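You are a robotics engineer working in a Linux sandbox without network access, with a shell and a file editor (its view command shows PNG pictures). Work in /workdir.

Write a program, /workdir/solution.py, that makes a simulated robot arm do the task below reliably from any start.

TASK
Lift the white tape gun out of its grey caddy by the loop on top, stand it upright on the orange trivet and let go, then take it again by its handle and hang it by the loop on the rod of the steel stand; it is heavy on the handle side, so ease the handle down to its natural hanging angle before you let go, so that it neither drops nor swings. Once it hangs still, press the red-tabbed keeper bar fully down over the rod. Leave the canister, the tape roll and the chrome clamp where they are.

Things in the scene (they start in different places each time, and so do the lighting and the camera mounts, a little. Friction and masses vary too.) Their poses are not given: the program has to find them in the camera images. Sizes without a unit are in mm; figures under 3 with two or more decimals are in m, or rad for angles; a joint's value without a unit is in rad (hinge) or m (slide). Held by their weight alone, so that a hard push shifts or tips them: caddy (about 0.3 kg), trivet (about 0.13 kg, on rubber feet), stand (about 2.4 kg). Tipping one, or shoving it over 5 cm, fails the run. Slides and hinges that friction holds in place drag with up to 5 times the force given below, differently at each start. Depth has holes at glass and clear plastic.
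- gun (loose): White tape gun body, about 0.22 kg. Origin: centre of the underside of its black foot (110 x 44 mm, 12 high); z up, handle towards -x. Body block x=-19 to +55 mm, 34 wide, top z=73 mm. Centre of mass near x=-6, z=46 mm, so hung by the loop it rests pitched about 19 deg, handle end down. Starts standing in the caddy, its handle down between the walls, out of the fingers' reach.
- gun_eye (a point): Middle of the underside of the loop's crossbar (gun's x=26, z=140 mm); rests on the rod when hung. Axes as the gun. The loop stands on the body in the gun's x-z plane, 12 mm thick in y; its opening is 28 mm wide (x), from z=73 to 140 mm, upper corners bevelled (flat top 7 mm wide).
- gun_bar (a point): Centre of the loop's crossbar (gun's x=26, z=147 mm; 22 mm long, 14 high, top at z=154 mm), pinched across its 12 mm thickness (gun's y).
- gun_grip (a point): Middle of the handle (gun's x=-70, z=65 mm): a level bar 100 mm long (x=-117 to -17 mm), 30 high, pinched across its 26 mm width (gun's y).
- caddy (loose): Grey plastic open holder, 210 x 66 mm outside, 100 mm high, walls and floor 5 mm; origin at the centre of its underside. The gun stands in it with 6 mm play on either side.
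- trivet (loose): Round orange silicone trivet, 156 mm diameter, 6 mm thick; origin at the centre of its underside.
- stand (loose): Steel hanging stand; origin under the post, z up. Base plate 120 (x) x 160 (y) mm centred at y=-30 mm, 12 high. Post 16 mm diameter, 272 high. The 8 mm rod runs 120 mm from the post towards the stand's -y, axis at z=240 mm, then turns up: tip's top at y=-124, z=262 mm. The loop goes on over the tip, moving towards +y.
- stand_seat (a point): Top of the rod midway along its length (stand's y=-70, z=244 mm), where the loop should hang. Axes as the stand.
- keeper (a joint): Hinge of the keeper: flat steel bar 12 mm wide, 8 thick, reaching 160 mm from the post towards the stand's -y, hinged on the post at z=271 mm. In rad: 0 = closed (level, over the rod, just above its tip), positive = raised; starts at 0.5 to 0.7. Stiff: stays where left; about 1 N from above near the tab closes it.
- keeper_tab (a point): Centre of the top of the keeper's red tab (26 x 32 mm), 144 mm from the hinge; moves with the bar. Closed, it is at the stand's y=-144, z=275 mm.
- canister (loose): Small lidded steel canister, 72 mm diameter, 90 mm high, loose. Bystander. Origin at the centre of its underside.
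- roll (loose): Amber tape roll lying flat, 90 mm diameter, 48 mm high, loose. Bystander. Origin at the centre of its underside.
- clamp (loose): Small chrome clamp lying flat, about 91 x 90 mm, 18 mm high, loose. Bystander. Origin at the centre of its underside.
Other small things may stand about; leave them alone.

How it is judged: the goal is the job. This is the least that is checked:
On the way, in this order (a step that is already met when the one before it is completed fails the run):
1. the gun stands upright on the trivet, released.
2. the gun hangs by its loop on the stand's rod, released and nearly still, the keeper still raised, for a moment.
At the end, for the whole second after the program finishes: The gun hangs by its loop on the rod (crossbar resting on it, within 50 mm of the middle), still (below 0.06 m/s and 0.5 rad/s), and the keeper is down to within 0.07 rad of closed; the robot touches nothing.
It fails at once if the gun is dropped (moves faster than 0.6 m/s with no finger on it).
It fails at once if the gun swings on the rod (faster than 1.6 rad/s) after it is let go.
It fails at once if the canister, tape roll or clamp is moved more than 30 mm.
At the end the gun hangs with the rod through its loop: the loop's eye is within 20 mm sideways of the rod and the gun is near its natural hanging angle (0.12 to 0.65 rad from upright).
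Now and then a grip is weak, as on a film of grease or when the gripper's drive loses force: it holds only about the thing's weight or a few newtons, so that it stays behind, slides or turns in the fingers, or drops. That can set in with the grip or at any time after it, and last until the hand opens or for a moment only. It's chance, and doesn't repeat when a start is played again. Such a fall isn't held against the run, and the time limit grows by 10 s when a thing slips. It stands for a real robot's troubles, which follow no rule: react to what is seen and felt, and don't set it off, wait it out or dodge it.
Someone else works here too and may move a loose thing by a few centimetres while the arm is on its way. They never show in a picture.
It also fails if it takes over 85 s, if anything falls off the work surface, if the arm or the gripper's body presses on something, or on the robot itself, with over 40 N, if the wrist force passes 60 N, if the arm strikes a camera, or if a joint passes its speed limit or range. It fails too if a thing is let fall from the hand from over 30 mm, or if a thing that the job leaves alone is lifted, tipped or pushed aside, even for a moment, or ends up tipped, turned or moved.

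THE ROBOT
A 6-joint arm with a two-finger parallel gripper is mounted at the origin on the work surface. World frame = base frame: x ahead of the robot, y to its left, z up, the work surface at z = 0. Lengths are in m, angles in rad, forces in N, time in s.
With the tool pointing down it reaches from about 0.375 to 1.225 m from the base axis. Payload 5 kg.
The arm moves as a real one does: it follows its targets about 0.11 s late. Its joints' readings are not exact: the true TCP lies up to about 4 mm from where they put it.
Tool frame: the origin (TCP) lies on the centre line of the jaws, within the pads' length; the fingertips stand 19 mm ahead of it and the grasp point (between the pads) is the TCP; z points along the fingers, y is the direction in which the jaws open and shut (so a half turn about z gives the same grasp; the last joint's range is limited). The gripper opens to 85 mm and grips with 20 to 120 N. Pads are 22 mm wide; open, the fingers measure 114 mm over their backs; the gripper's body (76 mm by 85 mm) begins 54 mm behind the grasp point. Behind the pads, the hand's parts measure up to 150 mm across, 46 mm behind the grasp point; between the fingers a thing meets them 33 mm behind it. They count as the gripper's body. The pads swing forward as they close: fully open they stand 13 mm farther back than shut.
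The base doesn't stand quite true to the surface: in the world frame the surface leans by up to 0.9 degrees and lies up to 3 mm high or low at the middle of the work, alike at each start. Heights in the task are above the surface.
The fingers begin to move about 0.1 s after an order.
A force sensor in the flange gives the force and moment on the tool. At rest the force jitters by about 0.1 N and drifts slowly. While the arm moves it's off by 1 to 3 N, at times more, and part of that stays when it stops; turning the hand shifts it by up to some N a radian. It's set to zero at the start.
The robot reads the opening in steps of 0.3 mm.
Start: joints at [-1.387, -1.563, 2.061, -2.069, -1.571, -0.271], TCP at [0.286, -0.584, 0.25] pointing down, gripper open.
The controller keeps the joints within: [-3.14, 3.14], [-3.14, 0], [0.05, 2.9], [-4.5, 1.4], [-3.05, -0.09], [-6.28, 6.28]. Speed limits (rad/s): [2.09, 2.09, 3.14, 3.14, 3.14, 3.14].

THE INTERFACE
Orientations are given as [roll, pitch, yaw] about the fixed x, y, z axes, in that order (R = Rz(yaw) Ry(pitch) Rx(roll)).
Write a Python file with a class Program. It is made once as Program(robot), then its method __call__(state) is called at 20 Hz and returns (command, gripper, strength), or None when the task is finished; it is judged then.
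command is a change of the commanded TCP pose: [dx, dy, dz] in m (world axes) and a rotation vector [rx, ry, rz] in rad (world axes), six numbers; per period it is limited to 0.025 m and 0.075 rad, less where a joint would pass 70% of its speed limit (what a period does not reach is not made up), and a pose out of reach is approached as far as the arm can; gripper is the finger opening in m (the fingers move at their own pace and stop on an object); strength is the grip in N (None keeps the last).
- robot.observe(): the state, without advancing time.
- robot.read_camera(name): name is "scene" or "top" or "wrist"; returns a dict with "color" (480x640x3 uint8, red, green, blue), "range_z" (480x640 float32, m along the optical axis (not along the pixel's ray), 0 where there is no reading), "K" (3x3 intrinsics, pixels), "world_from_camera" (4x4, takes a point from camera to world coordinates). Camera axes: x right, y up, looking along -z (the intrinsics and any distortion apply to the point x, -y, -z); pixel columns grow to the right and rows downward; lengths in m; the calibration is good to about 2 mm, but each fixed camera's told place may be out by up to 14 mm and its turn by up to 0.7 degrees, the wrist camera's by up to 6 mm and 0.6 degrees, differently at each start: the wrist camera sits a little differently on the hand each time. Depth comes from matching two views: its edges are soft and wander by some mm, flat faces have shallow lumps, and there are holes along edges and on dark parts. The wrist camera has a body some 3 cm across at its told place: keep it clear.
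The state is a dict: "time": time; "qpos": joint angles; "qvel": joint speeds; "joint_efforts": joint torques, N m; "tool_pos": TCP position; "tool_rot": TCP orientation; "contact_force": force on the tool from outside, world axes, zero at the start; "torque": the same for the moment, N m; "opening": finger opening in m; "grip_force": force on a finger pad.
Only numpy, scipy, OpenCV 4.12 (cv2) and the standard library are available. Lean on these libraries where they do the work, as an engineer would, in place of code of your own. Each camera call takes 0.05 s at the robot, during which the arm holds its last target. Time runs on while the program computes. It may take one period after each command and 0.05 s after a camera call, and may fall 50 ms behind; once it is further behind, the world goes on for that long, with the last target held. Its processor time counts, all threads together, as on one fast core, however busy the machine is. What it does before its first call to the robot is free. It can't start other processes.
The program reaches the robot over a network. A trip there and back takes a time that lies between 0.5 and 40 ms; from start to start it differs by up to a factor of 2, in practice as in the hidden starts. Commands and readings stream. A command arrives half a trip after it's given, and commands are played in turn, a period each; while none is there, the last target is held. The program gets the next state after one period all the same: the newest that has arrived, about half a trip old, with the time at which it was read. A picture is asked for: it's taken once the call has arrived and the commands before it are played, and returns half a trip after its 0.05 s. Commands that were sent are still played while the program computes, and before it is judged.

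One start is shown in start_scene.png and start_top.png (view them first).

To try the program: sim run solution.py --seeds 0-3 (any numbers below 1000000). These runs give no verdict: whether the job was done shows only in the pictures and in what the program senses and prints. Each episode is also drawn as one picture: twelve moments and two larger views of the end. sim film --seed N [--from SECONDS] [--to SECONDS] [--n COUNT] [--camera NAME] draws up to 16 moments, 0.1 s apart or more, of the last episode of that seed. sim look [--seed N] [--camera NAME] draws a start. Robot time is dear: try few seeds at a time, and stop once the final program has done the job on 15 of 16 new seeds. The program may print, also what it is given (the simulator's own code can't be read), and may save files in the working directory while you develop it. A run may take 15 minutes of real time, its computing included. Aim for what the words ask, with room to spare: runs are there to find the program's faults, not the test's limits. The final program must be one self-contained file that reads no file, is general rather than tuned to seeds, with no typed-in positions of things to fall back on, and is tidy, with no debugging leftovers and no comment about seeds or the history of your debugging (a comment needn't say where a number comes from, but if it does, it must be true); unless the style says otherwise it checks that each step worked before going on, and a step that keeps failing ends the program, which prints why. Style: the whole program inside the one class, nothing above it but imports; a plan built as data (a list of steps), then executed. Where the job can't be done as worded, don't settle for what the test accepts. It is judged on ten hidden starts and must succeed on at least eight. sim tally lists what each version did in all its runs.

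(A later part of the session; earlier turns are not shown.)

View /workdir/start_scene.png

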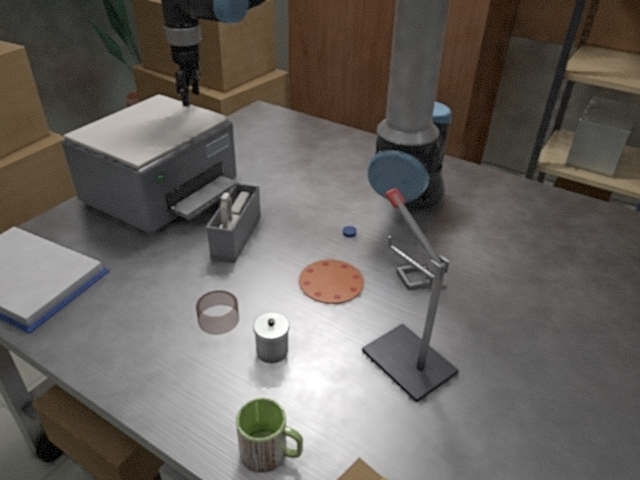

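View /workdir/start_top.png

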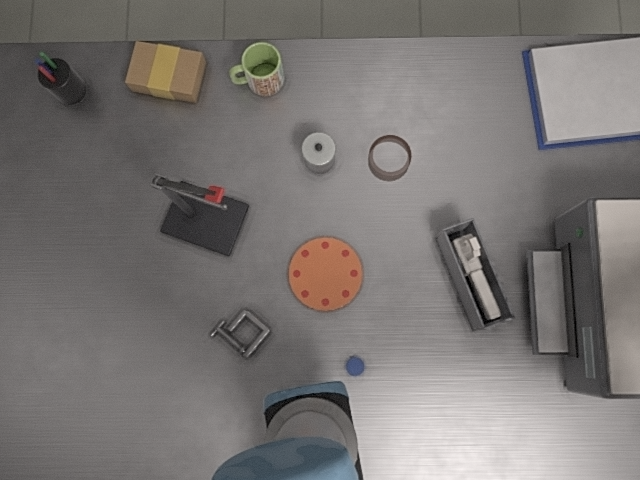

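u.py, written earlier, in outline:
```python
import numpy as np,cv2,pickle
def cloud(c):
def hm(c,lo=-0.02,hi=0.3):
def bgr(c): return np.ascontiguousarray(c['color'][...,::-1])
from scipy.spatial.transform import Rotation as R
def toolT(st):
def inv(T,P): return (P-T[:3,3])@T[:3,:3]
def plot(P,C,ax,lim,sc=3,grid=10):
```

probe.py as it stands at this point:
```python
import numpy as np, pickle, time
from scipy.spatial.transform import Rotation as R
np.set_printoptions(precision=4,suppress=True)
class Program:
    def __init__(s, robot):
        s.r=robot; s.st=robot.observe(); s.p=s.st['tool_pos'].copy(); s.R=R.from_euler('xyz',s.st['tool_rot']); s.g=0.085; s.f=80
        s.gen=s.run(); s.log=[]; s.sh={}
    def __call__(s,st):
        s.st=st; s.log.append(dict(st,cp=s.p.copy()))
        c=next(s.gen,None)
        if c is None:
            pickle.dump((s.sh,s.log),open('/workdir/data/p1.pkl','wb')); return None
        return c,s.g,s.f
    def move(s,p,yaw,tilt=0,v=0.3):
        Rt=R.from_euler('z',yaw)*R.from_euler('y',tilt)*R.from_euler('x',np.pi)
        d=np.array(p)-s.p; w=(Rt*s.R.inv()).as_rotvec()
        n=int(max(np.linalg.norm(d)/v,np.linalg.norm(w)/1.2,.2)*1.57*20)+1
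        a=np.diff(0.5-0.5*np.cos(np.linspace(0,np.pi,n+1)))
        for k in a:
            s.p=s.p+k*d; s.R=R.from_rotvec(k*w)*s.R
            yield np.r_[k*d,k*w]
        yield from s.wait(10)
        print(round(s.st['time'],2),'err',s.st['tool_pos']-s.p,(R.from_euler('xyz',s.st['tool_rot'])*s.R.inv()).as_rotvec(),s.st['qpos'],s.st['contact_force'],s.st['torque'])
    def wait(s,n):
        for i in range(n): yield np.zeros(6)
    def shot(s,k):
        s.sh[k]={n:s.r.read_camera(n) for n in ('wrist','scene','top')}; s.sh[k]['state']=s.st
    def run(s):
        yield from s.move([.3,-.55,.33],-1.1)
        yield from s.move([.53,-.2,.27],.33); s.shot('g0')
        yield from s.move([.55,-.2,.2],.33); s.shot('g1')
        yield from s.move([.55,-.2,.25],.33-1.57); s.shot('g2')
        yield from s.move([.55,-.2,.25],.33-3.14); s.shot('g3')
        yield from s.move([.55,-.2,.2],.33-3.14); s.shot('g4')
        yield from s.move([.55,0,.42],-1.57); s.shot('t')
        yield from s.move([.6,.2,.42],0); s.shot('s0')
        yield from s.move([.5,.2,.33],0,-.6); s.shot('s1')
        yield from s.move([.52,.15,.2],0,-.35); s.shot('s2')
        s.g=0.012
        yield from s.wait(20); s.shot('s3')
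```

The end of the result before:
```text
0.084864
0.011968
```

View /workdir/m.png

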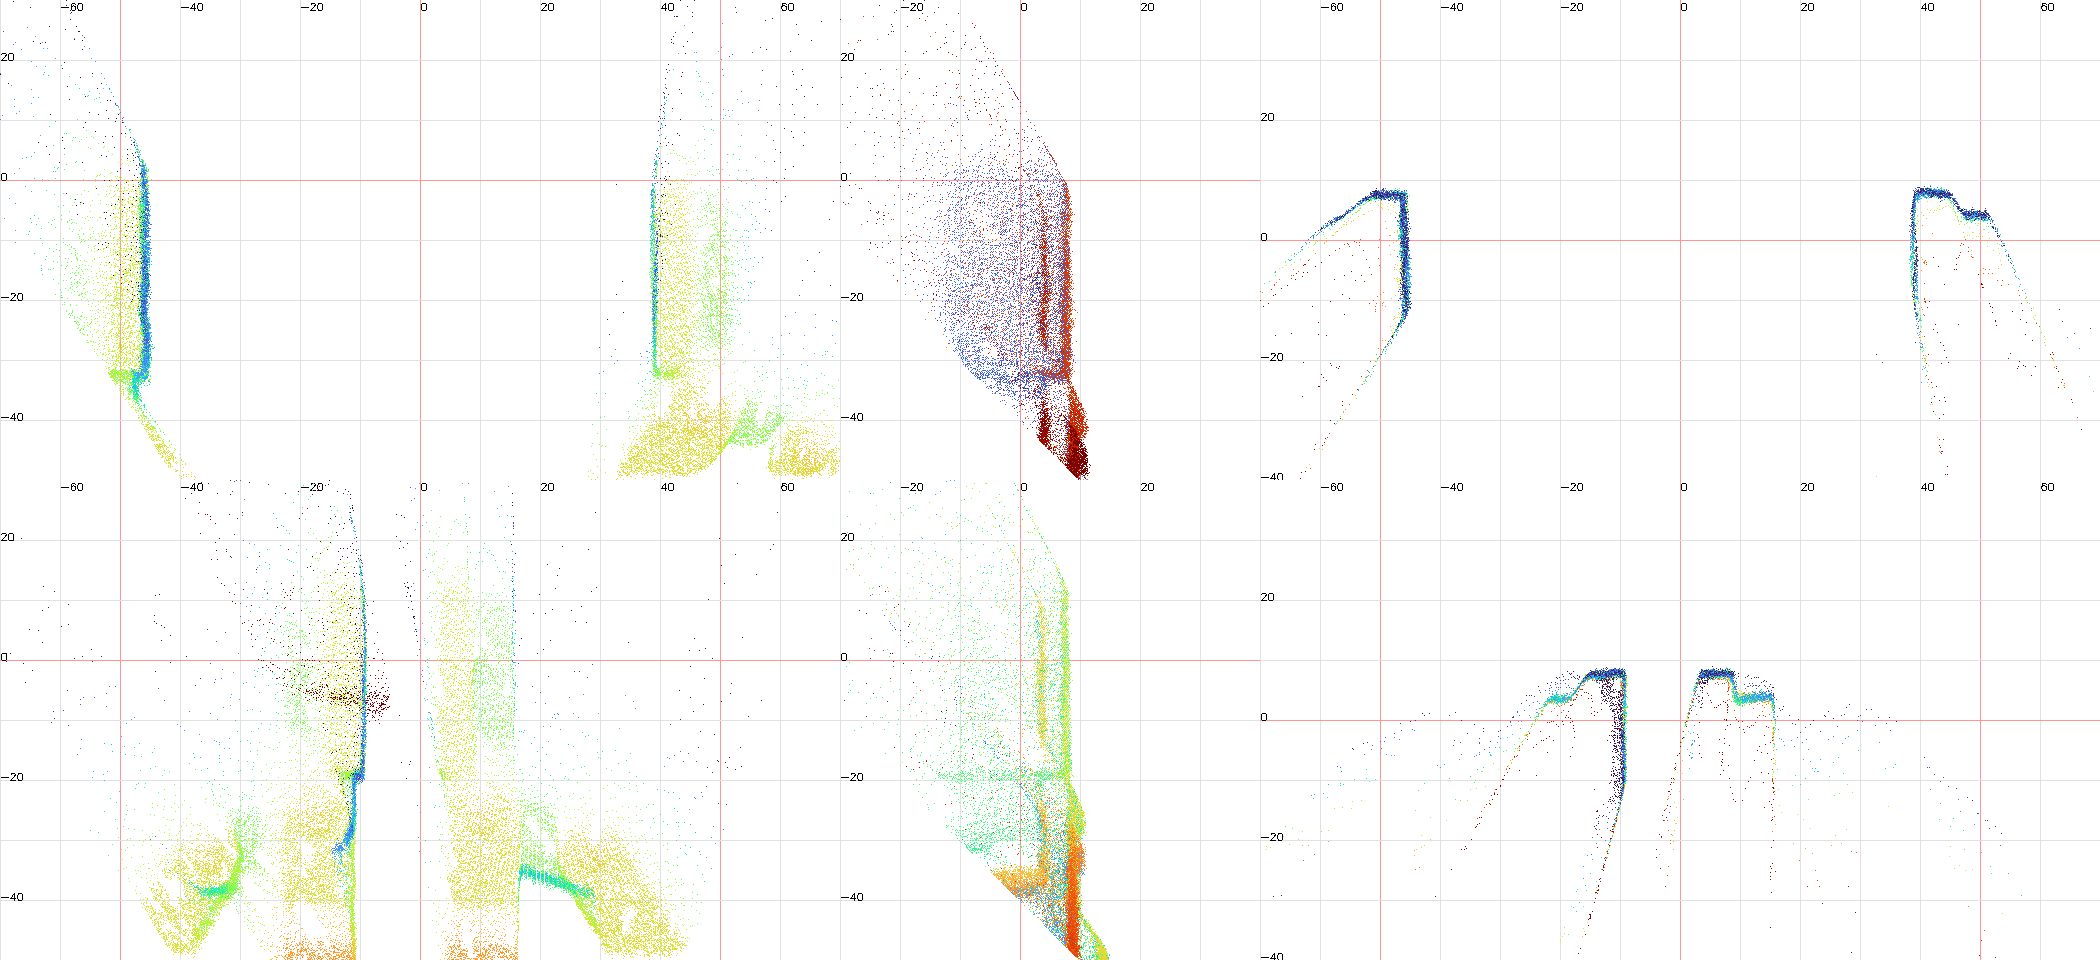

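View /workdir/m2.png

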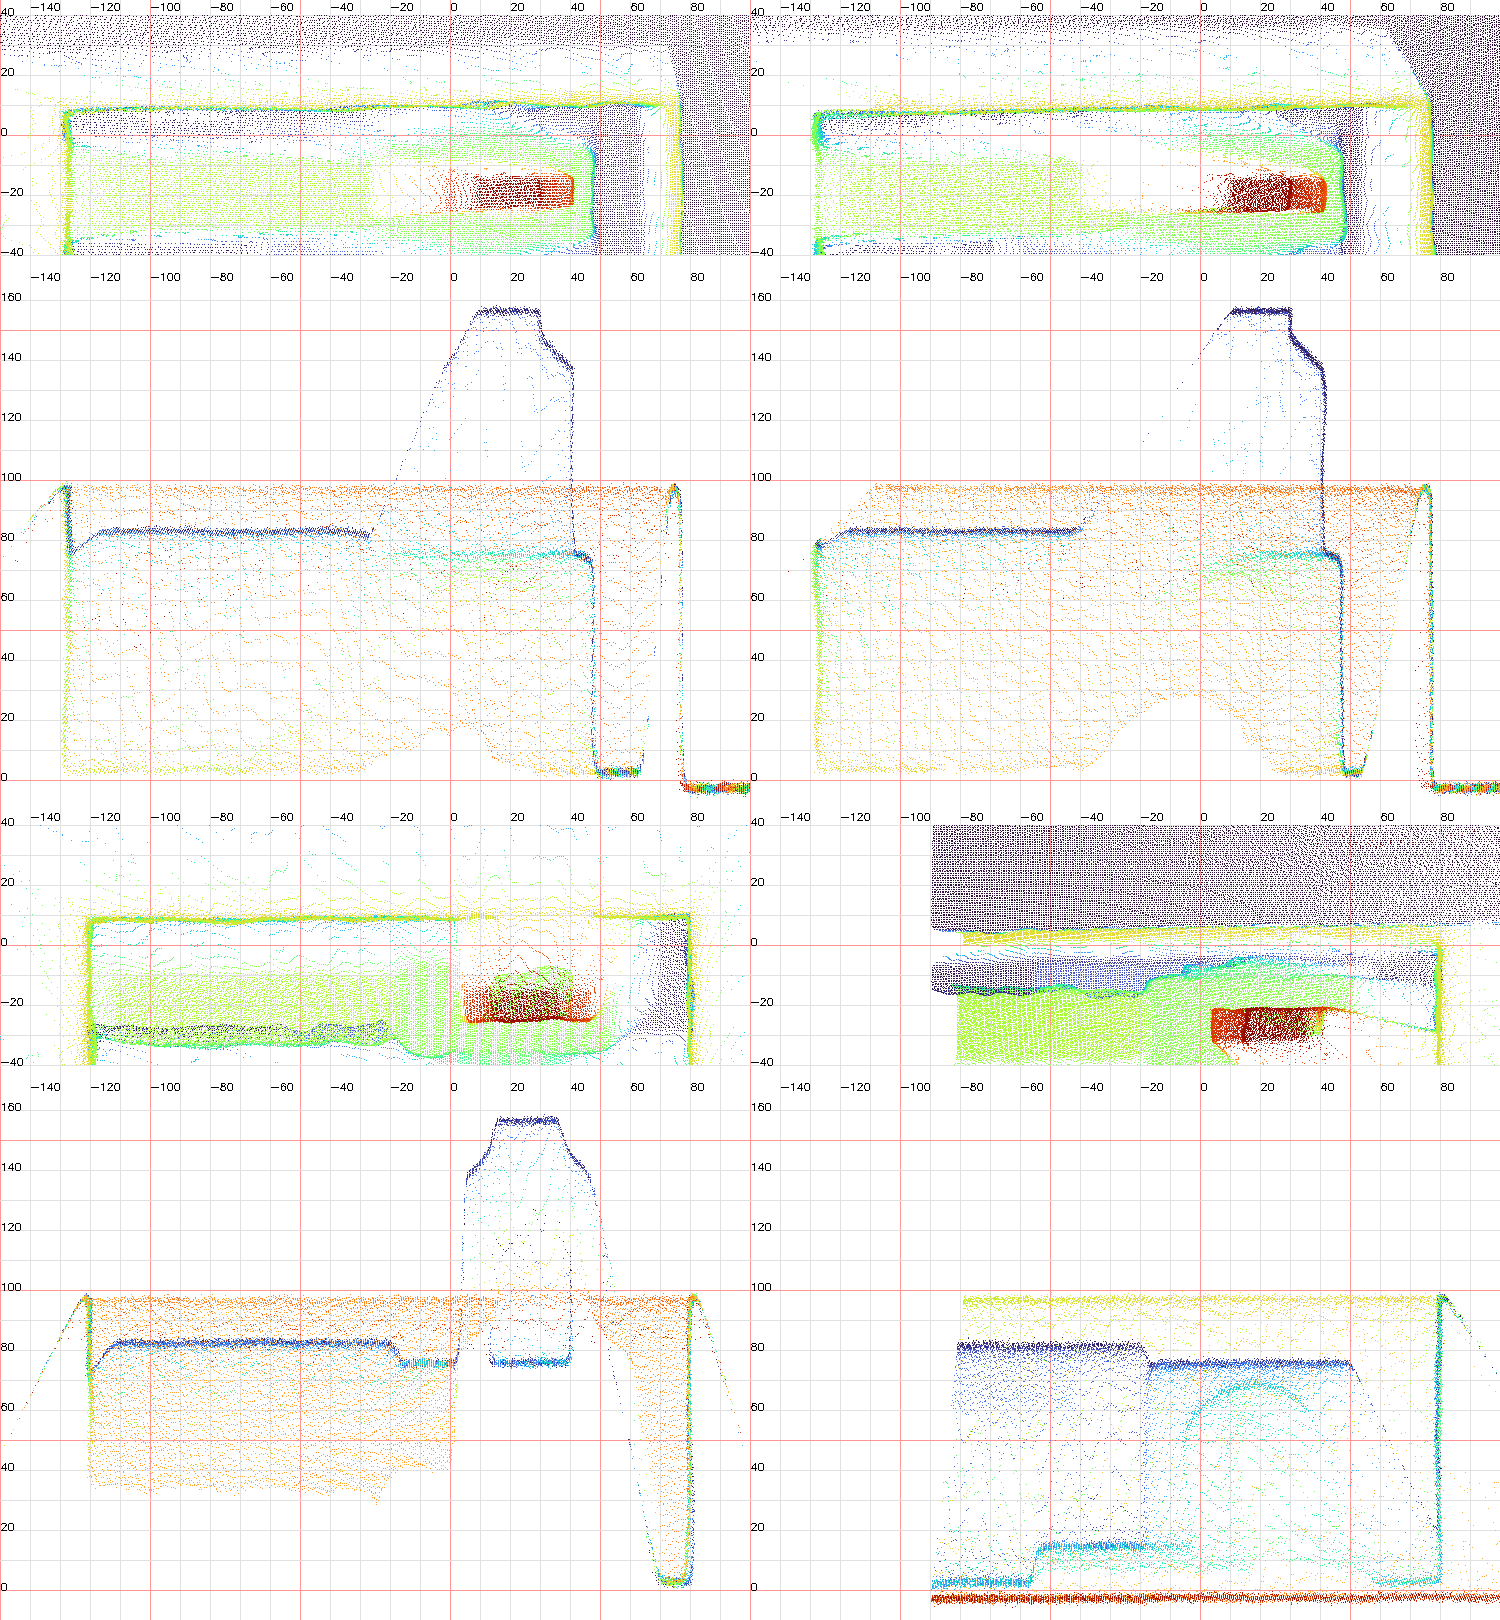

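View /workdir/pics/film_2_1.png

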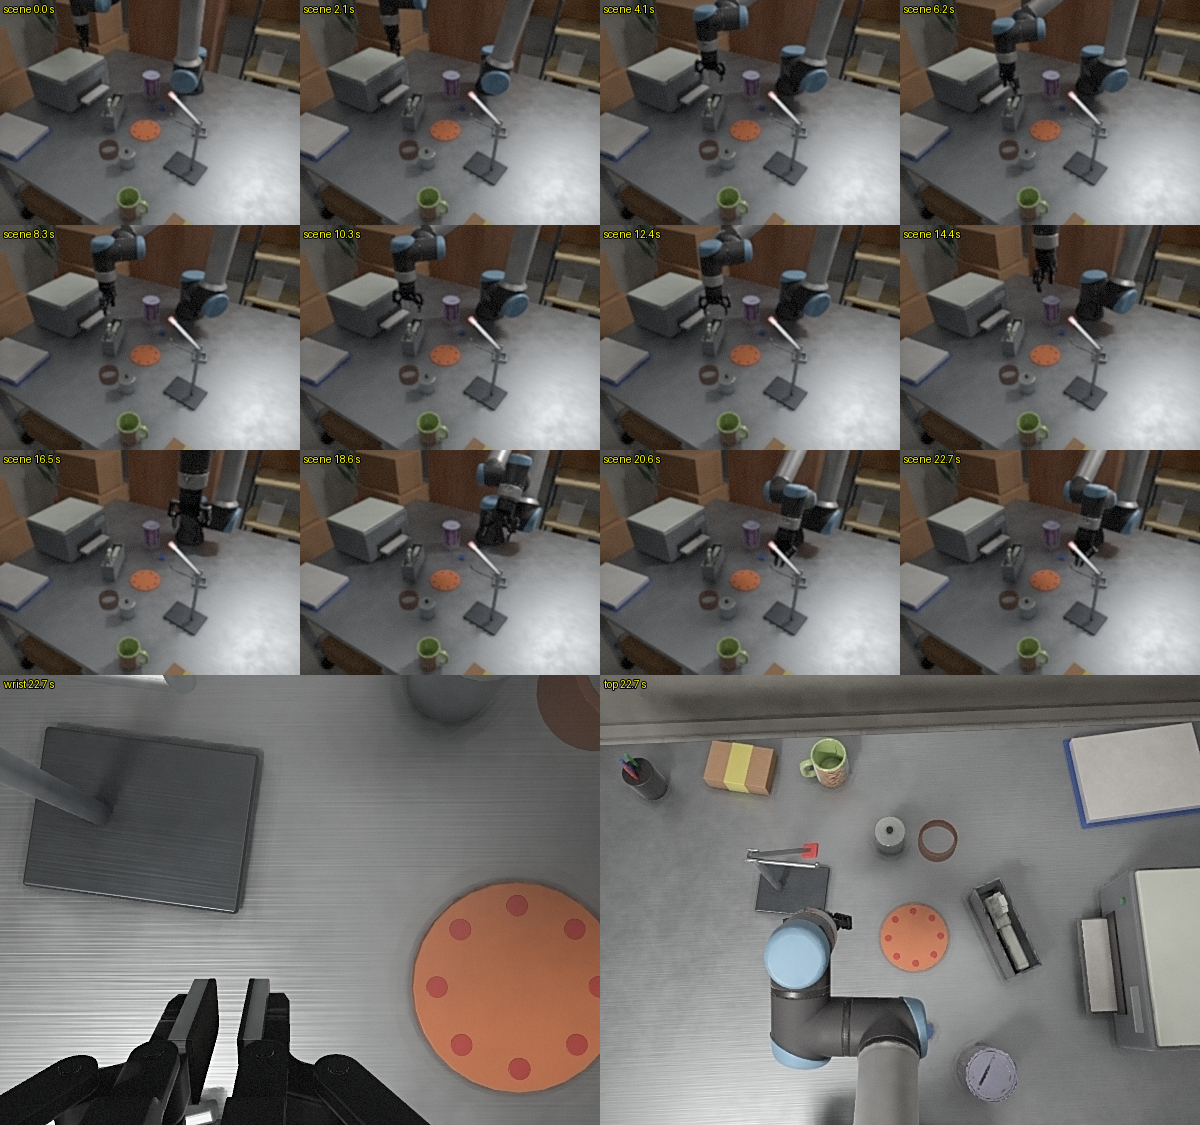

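```bash
cd /workdir; cat > probe0.py <<'E'
import pickle,glob
class Program:
    def __init__(s, robot):
        d={n:robot.read_camera(n) for n in ('scene','top','wrist')}
        d['state']=robot.observe()
        f='/workdir/data/st_%d.pkl'%int(abs(d['top']['world_from_camera'][0,3])*1e6)
        pickle.dump(d,open(f,'wb'));print(f)
    def __call__(s,st): return None
E
sim run probe0.py --seeds 0-15 | grep -E "st_" | tr -d ' ' > data/list.txt; cat data/list.txt
cat >> u.py <<'E'
def fk(q,L=0.0,allT=False):
    d=[.1807,0,0,.17415,.11985,.11655+L];a=[0,-.6127,-.57155,0,0,0];al=[np.pi/2,0,0,np.pi/2,-np.pi/2,0]
    T=np.diag([-1.,-1,1,1]);o=[]
    for i in range(6):
        c,s,ca,sa=np.cos(q[i]),np.sin(q[i]),np.cos(al[i]),np.sin(al[i])
        T=T@np.array([[c,-s*ca,s*sa,a[i]*c],[s,c*ca,-c*sa,a[i]*s],[0,sa,ca,d[i]],[0,0,0,1]]);o.append(T)
    return o if allT else T
E
python3 -c "
from u import *
sh,log=pickle.load(open('data/p1.pkl','rb'))
for k in ('g0','t','s1'): print(np.linalg.inv(fk(sh[k]['state']['qpos']))@toolT(sh[k]['state']))
for l in log[15:100:2]: print(round(l['time'],2),l['tool_pos']-l['cp'],l['contact_force'])
ims=[]
for f in open('data/list.txt').read().split():
    d=pickle.load(open(f,'rb'));ims.append(cv2.resize(bgr(d['top']),(480,360)))
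cv2.imwrite('m.png',np.vstack([np.hstack(ims[i:i+4]) for i in range(0,16,4)]))
"
```

View /workdir/m.png

```text
peaks(forcessmoothedover0.04s;joint_speedasashareofitslimit):{'wrist_N':0.03,'joint_speed':0.0}
/workdir/data/st_330758.pkl
peaks(forcessmoothedover0.04s;joint_speedasashareofitslimit):{'wrist_N':0.03,'joint_speed':0.0}
/workdir/data/st_303317.pkl
peaks(forcessmoothedover0.04s;joint_speedasashareofitslimit):{'wrist_N':0.03,'joint_speed':0.0}
/workdir/data/st_321720.pkl
peaks(forcessmoothedover0.04s;joint_speedasashareofitslimit):{'wrist_N':0.03,'joint_speed':0.0}
/workdir/data/st_333820.pkl
peaks(forcessmoothedover0.04s;joint_speedasashareofitslimit):{'wrist_N':0.03,'joint_speed':0.0}
/workdir/data/st_306014.pkl
peaks(forcessmoothedover0.04s;joint_speedasashareofitslimit):{'wrist_N':0.03,'joint_speed':0.0}
/workdir/data/st_317453.pkl
peaks(forcessmoothedover0.04s;joint_speedasashareofitslimit):{'wrist_N':0.03,'joint_speed':0.0}
/workdir/data/st_341058.pkl
peaks(forcessmoothedover0.04s;joint_speedasashareofitslimit):{'wrist_N':0.03,'joint_speed':0.0}
/workdir/data/st_298141.pkl
peaks(forcessmoothedover0.04s;joint_speedasashareofitslimit):{'wrist_N':0.03,'joint_speed':0.0}
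/workdir/data/st_339240.pkl
peaks(forcessmoothedover0.04s;joint_speedasashareofitslimit):{'wrist_N':0.03,'joint_speed':0.0}
/workdir/data/st_322877.pkl
peaks(forcessmoothedover0.04s;joint_speedasashareofitslimit):{'wrist_N':0.03,'joint_speed':0.0}
/workdir/data/st_344850.pkl
peaks(forcessmoothedover0.04s;joint_speedasashareofitslimit):{'wrist_N':0.03,'joint_speed':0.0}
/workdir/data/st_310031.pkl
peaks(forcessmoothedover0.04s;joint_speedasashareofitslimit):{'wrist_N':0.03,'joint_speed':0.0}
/workdir/data/st_322861.pkl
peaks(forcessmoothedover0.04s;joint_speedasashareofitslimit):{'wrist_N':0.03,'joint_speed':0.0}
/workdir/data/st_341604.pkl
peaks(forcessmoothedover0.04s;joint_speedasashareofitslimit):{'wrist_N':0.03,'joint_speed':0.0}
/workdir/data/st_337447.pkl
peaks(forcessmoothedover0.04s;joint_speedasashareofitslimit):{'wrist_N':0.03,'joint_speed':0.0}
/workdir/data/st_319248.pkl
[[ 0.      1.      0.     -0.0003]
 [-1.      0.     -0.      0.0003]
 [-0.     -0.      1.      0.1536]
 [ 0.      0.      0.      1.    ]]
[[ 0.      1.     -0.      0.0005]
 [-1.      0.      0.      0.    ]
 [ 0.      0.      1.      0.1537]
 [ 0.      0.      0.      1.    ]]
[[ 0.      1.      0.      0.0002]
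 [-1.      0.      0.     -0.0001]
 [ 0.     -0.      1.      0.1534]
 [ 0.      0.      0.      1.    ]]
0.74 [ 0.     -0.0001 -0.    ] [ 0.1006 -0.0847 -0.3543]
0.84 [ 0. -0.  0.] [ 0.2801  0.0307 -0.2465]
0.94 [0. 0. 0.] [ 0.0808  0.3664 -0.4716]
1.04 [-0.0003 -0.0004  0.0001] [-0.1055 -0.2036 -0.6031]
1.14 [-0.0022 -0.0034  0.0006] [-0.7182 -0.3115 -0.9444]
1.24 [-0.0049 -0.0075  0.0013] [-0.3683 -0.476  -0.044 ]
1.34 [-0.0076 -0.0116  0.002 ] [ 0.4476 -0.6172  1.0003]
1.44 [-0.0102 -0.0156  0.0027] [ 1.8703  0.4872 -0.7487]
1.54 [-0.0126 -0.0193  0.0033] [0.3115 0.4099 0.5202]
1.64 [-0.0147 -0.0225  0.0039] [-0.6274  2.6781 -0.6739]
1.74 [-0.0165 -0.0254  0.0044] [-0.4172  1.1634 -0.912 ]
1.84 [-0.018  -0.0278  0.0048] [1.6015 2.07   2.9009]
1.94 [-0.0191 -0.0296  0.0051] [ 4.1317  3.9148 -0.7072]
2.04 [-0.0199 -0.0309  0.0053] [1.1247 3.1775 0.5926]
2.14 [-0.0203 -0.0315  0.0054] [ 2.5263  6.2434 -0.475 ]
2.24 [-0.0203 -0.0316  0.0055] [ 5.0923  5.3426 -0.8483]
2.34 [-0.02   -0.031   0.0053] [2.4587 5.9995 0.6658]
2.44 [-0.0192 -0.0298  0.0051] [1.6812 4.7524 0.2123]
2.54 [-0.0181 -0.028   0.0048] [2.358  7.2351 0.2243]
2.64 [-0.0166 -0.0257  0.0044] [3.7427 7.4552 0.9054]
2.74 [-0.0148 -0.0229  0.0039] [1.9753 6.6406 2.2886]
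2.84 [-0.0127 -0.0197  0.0034] [3.1444 7.7689 0.1443]
2.94 [-0.0104 -0.016   0.0027] [1.3026 8.0239 0.798 ]
3.04 [-0.0079 -0.012   0.0021] [ 1.9917  8.0134 -0.7705]
3.14 [-0.0052 -0.0079  0.0013] [2.1401 9.2567 0.1261]
3.24 [-0.0023 -0.0035  0.0006] [ 2.0649  9.9891 -0.8693]
3.34 [-0.0005 -0.0007  0.0001] [ 1.4584  9.5646 -0.4596]
3.44 [-0.0001 -0.0001  0.    ] [1.5552 9.1439 0.2477]
3.54 [-0.  0.  0.] [ 1.5371  9.1629 -0.3638]
3.64 [-0.  0. -0.] [ 1.9905  9.4027 -0.0062]
3.74 [-0.  0.  0.] [1.6865 9.3683 0.202 ]
4.08 [-0.0027 -0.      0.0099] [1.3462 9.508  0.5054]
4.17 [-0.0072 -0.0003  0.0271] [1.473  9.2234 2.7146]
4.28 [-0.0084 -0.0004  0.0317] [3.0189 9.5811 0.9549]
4.38 [-0.005  -0.0001  0.018 ] [3.2155 9.152  0.7774]
4.47 [-0.0015  0.0002  0.0037] [ 2.2986  9.3842 -1.1595]
4.58 [-0.0004  0.0001  0.0004] [2.6927 9.4369 0.2498]
4.67 [-0.0001  0.     -0.    ] [1.6848 9.0679 0.125 ]
4.78 [-0.  0. -0.] [1.7013 9.7062 0.6637]
4.88 [ 0.  0. -0.] [1.7921 9.6824 0.5176]
5.2 [-0.      0.     -0.0003] [1.7192 9.5943 0.2288]
5.3 [-0.      0.     -0.0009] [1.7668 9.0641 0.3269]
5.4 [-0.      0.     -0.0016] [ 1.7276  8.632  -0.1567]
Traceback (most recent call last):
  File "<string>", line 8, in <module>
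    d=pickle.load(open(f,'rb'));ims.append(cv2.resize(bgr(d['top']),(480,360)))
                  ~~~~^^^^^^^^
FileNotFoundError: [Errno 2] No such file or directory: "peaks(forcessmoothedover0.04s;joint_speedasashareofitslimit):{'wrist_N':0.03,'joint_speed':0.0}"
```

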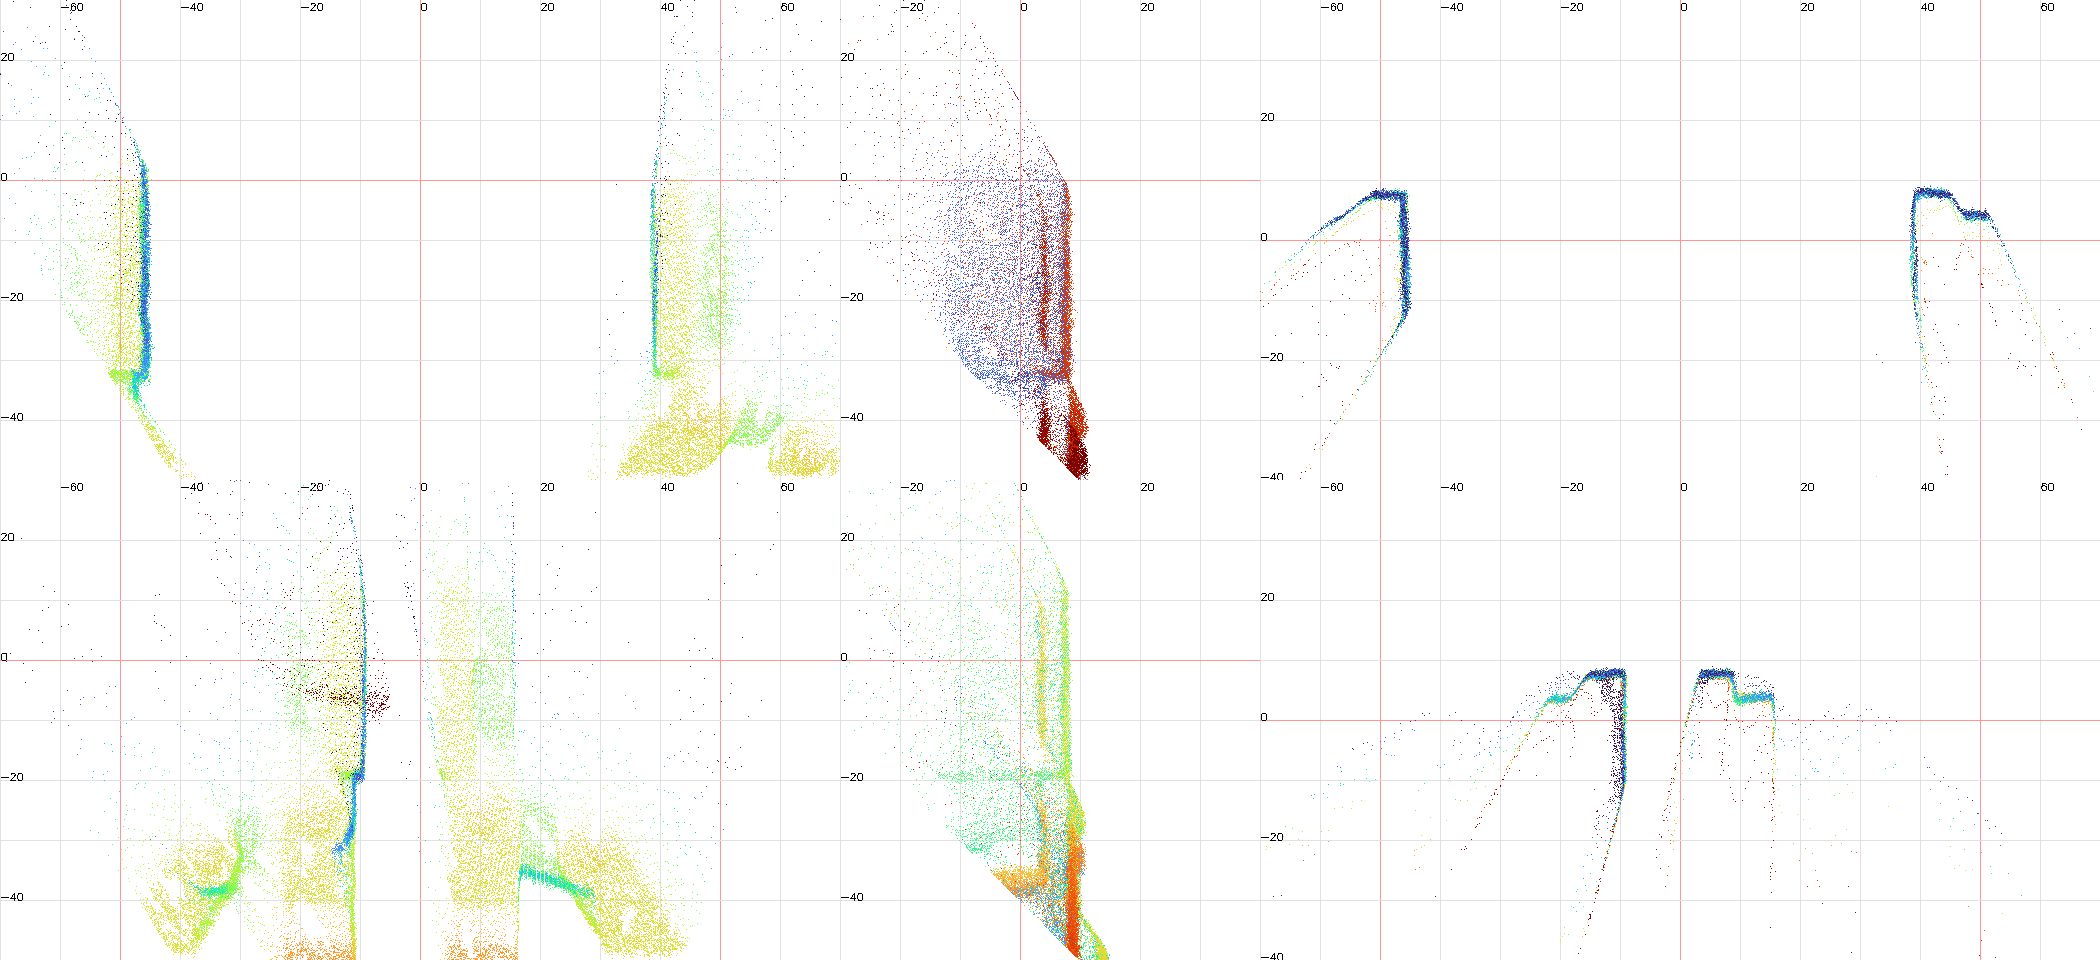

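```bash
cd /workdir; sed -i '/peaks/d' data/list.txt; cat >> u.py <<'E'
from scipy.optimize import least_squares
TL=np.array([[0,1,0,0],[-1,0,0,0],[0,0,1,.1536],[0,0,0,1.]])
def ik(p,yaw,tilt):
    Rt=R.from_euler('z',yaw)*R.from_euler('y',tilt)*R.from_euler('x',np.pi)
    def f(q):
        T=fk(q)@TL;return np.r_[T[:3,3]-p,.3*(R.from_matrix(T[:3,:3])*Rt.inv()).as_rotvec()]
    r=least_squares(f,[0,-1.7,2.3,-2.2,-1.57,-yaw]);return r.x,r.cost
E
python3 -c "
from u import *
ims=[]
for f in open('data/list.txt').read().split():
    d=pickle.load(open(f,'rb'));ims.append(cv2.resize(bgr(d['top']),(480,360)))
    c=d['top'];P,ok=cloud(c);h=cv2.cvtColor(c['color'],cv2.COLOR_RGB2HSV)
    o=ok&(h[...,0]>4)&(h[...,0]<16)&(h[...,1]>100)&(P[...,2]<.025)&(P[...,2]>-.02)&(P[...,0]<.62)
    r=ok&((h[...,0]<5)|(h[...,0]>172))&(h[...,1]>90)&(P[...,2]>.3)&(P[...,2]<.4)
    g=ok&(P[...,2]>.125)&(P[...,2]<.175)&(P[...,0]>.4)&(P[...,0]<.7)&(P[...,1]<-.1)&(P[...,1]>-.35)
    print(np.median(P[o],0),np.median(P[r],0),r.sum(),np.median(P[g],0),g.sum(),np.median(h[o],0))
cv2.imwrite('m.png',np.vstack([np.hstack(ims[i:i+4]) for i in range(0,16,4)]))
for x in (.55,.6):
 for y in (.12,.2):
  for yaw in (-.3,.3):
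   for t in (19,39):
    q,c=ik(np.array([x-.066*np.cos(yaw),y-.066*np.sin(yaw),.142]),yaw,-np.radians(t));print(x,y,yaw,t,q,fk(q,0,1)[2][:3,3])
for x in (.44,.48):
 for yaw in (0,.8,1.2,1.57,-1.2):
  for t in (0,20):
    q,c=ik(np.array([x-.07*np.cos(yaw),-.07*np.sin(yaw),.071]),yaw,-np.radians(t));print(x,yaw,t,q,fk(q,0,1)[2][:3,3])
print(ik(np.array([.375,0,.1]),0,0))
"
```

View /workdir/m.png

```text
[0.5114 0.0262 0.0075] [0.6245 0.1898 0.3583] 144 [ 0.5723 -0.3171  0.1436] 144 [ 10. 136. 148.]
[ 0.4915 -0.0179  0.0062] [0.6053 0.1664 0.341 ] 135 [ 0.5388 -0.1978  0.1412] 103 [  9. 130. 195.]
[0.493  0.0073 0.0168] [0.6196 0.1507 0.3457] 57 [ 0.538  -0.3129  0.1519] 133 [ 10. 137. 135.]
[ 0.5175 -0.0431  0.0134] [0.6555 0.1467 0.3354] 103 [ 0.5113 -0.3109  0.1481] 198 [  9. 135. 144.]
[ 0.5196  0.0008 -0.0059] [0.6665 0.1637 0.337 ] 118 [ 0.5785 -0.2931  0.1346] 77 [  8. 132. 183.]
[ 0.4624  0.0288 -0.0001] [0.6456 0.1663 0.3514] 116 [ 0.5722 -0.2546  0.1409] 118 [  8. 140. 129.]
[ 0.51   -0.0355  0.013 ] [0.6742 0.1288 0.3474] 132 [ 0.5529 -0.2983  0.1491] 179 [  9. 124. 130.]
[ 0.5209 -0.0101  0.0068] [0.6069 0.1501 0.3565] 125 [ 0.557  -0.2492  0.1435] 136 [ 10. 129. 160.]
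[ 0.4689 -0.0137  0.0082] [0.6389 0.1388 0.3556] 131 [ 0.5396 -0.2287  0.1477] 142 [ 10. 134. 143.]
[ 0.4757 -0.0046  0.0029] [0.6593 0.1538 0.3582] 115 [ 0.5991 -0.2846  0.1425] 126 [  9. 138. 159.]
[0.4922 0.0296 0.0038] [0.6487 0.1671 0.3447] 127 [ 0.5901 -0.3204  0.1399] 122 [  8. 128. 170.]
[0.519  0.0035 0.0053] [0.5897 0.183  0.3562] 78 [ 0.494  -0.2949  0.1438] 109 [  9. 136. 162.]
[ 0.5323  0.0299 -0.0003] [0.6196 0.1436 0.3466] 102 [ 0.5255 -0.2399  0.1388] 113 [ 10. 134. 157.]
[0.545  0.0377 0.0097] [0.6839 0.1545 0.3656] 80 [ 0.5906 -0.2394  0.1441] 140 [ 10. 126. 132.]
[0.4915 0.0132 0.0117] [0.5872 0.1817 0.3468] 156 [ 0.5793 -0.2644  0.1488] 147 [  9. 132. 138.]
[0.495  0.0352 0.0066] [0.6111 0.1738 0.3444] 103 [ 0.5673 -0.2568  0.1421] 115 [  8. 117. 140.]
0.55 0.12 -0.3 19 [-0.0216 -1.7271  2.5686 -2.732  -1.6604  0.264 ] [ 0.2854 -0.0062  0.3598]
0.55 0.12 -0.3 39 [ 0.0474 -1.5908  2.7088 -3.3395 -1.7867  0.2743] [0.2375 0.0113 0.2793]
0.55 0.12 0.3 19 [-0.2561 -1.7987  2.6082 -2.6648 -1.3981 -0.5313] [ 0.2475 -0.0648  0.3638]
0.55 0.12 0.3 39 [-0.4053 -1.7522  2.797  -3.1681 -1.1506 -0.5845] [ 0.1621 -0.0696  0.289 ]
0.55 0.2 -0.3 19 [ 0.1692 -1.659   2.5074 -2.7171 -1.7185  0.447 ] [0.3193 0.0545 0.3622]
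0.55 0.2 -0.3 39 [ 0.2681 -1.5308  2.6276 -3.2665 -1.9162  0.4605] [0.2752 0.0756 0.2844]
0.55 0.2 0.3 19 [-0.0492 -1.7383  2.5749 -2.7203 -1.4592 -0.3316] [ 0.2805 -0.0138  0.3605]
0.55 0.2 0.3 39 [-0.1396 -1.6543  2.7574 -3.3062 -1.2997 -0.3504] [ 0.2046 -0.0287  0.2811]
0.6 0.12 -0.3 19 [-0.0192 -1.6326  2.4907 -2.7484 -1.6611  0.2663] [ 0.3358 -0.0064  0.3598]
0.6 0.12 -0.3 39 [ 0.0412 -1.5135  2.6283 -3.3374 -1.783   0.2693] [0.2865 0.0118 0.2792]
0.6 0.12 0.3 19 [-0.2261 -1.6873  2.5284 -2.7013 -1.4066 -0.5021] [ 0.3019 -0.0695  0.3632]
0.6 0.12 0.3 39 [-0.3456 -1.6223  2.7085 -3.2311 -1.1825 -0.5296] [ 0.2209 -0.0795  0.2869]
0.6 0.2 -0.3 19 [ 0.1519 -1.5782  2.4336 -2.7266 -1.7134  0.4302] [0.3661 0.056  0.362 ]
0.6 0.2 -0.3 39 [ 0.2373 -1.4657  2.5548 -3.2677 -1.8987  0.4336] [0.3198 0.0773 0.2835]
0.6 0.2 0.3 19 [-0.0437 -1.6413  2.4967 -2.7396 -1.4609 -0.3263] [ 0.3314 -0.0145  0.3605]
0.6 0.2 0.3 39 [-0.12   -1.559   2.6719 -3.3204 -1.3113 -0.334 ] [ 0.258  -0.0311  0.2807]
0.44 0 0 [-0.4901 -1.8569  2.7015 -2.4154 -1.5708 -0.4901] [ 0.1823 -0.0972  0.3411]
0.44 0 20 [-0.6781 -2.0085  2.8966 -2.7352 -1.3546 -0.648 ] [ 0.0786 -0.0633  0.2922]
0.44 0.8 0 [-0.5849 -1.7909  2.6626 -2.4425 -1.5708 -1.3849] [ 0.1951 -0.1292  0.3411]
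0.44 0.8 20 [-0.8681 -1.8901  2.7506 -2.396  -1.2235 -1.6743] [ 0.1166 -0.1376  0.3291]
0.44 1.2 0 [-0.5839 -1.7302  2.6212 -2.4618 -1.5708 -1.7839] [ 0.2186 -0.1445  0.3412]
0.44 1.2 20 [-0.8166 -1.7553  2.6327 -2.2925 -1.2571 -2.0412] [ 0.1732 -0.1843  0.3434]
0.44 1.57 0 [-0.5594 -1.6747  2.5782 -2.4743 -1.5708 -2.1294] [ 0.2459 -0.154   0.3412]
0.44 1.57 20 [-0.7342 -1.6491  2.523  -2.2057 -1.3139 -2.3352] [ 0.2367 -0.2137  0.3532]
0.44 -1.2 0 [-0.2718 -1.7302  2.6212 -2.4618 -1.5708  0.9282] [ 0.2524 -0.0703  0.3412]
0.44 -1.2 20 [-0.0606 -1.6531  2.6648 -2.7334 -1.8867  1.1153] [ 0.2523 -0.0153  0.3068]
0.48 0 0 [-0.4387 -1.7528  2.6372 -2.4553 -1.5708 -0.4387] [ 0.2275 -0.1068  0.3412]
0.48 0 20 [-0.5804 -1.8232  2.8333 -2.8763 -1.3821 -0.5522] [ 0.1262 -0.0828  0.29  ]
0.48 0.8 0 [-0.5287 -1.6985  2.5972 -2.4695 -1.5708 -1.3287] [ 0.2399 -0.1401  0.3411]
0.48 0.8 20 [-0.777  -1.7694  2.6937 -2.4929 -1.2217 -1.5774] [ 0.1593 -0.1566  0.3251]
0.48 1.2 0 [-0.5314 -1.647   2.5548 -2.4786 -1.5708 -1.7314] [ 0.2631 -0.1546  0.3412]
0.48 1.2 20 [-0.7447 -1.6673  2.5735 -2.3448 -1.2468 -1.9663] [ 0.2158 -0.1989  0.3407]
0.48 1.57 0 [-0.5121 -1.5985  2.5107 -2.483  -1.5708 -2.0821] [ 0.2901 -0.1631  0.3411]
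0.48 1.57 20 [-0.6772 -1.5767  2.4605 -2.2306 -1.3008 -2.2778] [ 0.2797 -0.2249  0.3515]
0.48 -1.2 0 [-0.2464 -1.647   2.5548 -2.4786 -1.5708  0.9536] [ 0.2959 -0.0744  0.3411]
0.48 -1.2 20 [-0.0547 -1.5815  2.5991 -2.7375 -1.8876  1.1215] [ 0.2933 -0.0161  0.3071]
(array([-0.483 , -1.9184,  2.6613, -2.3137, -1.5708, -0.483 ]), np.float64(1.8991130418724294e-31))
```

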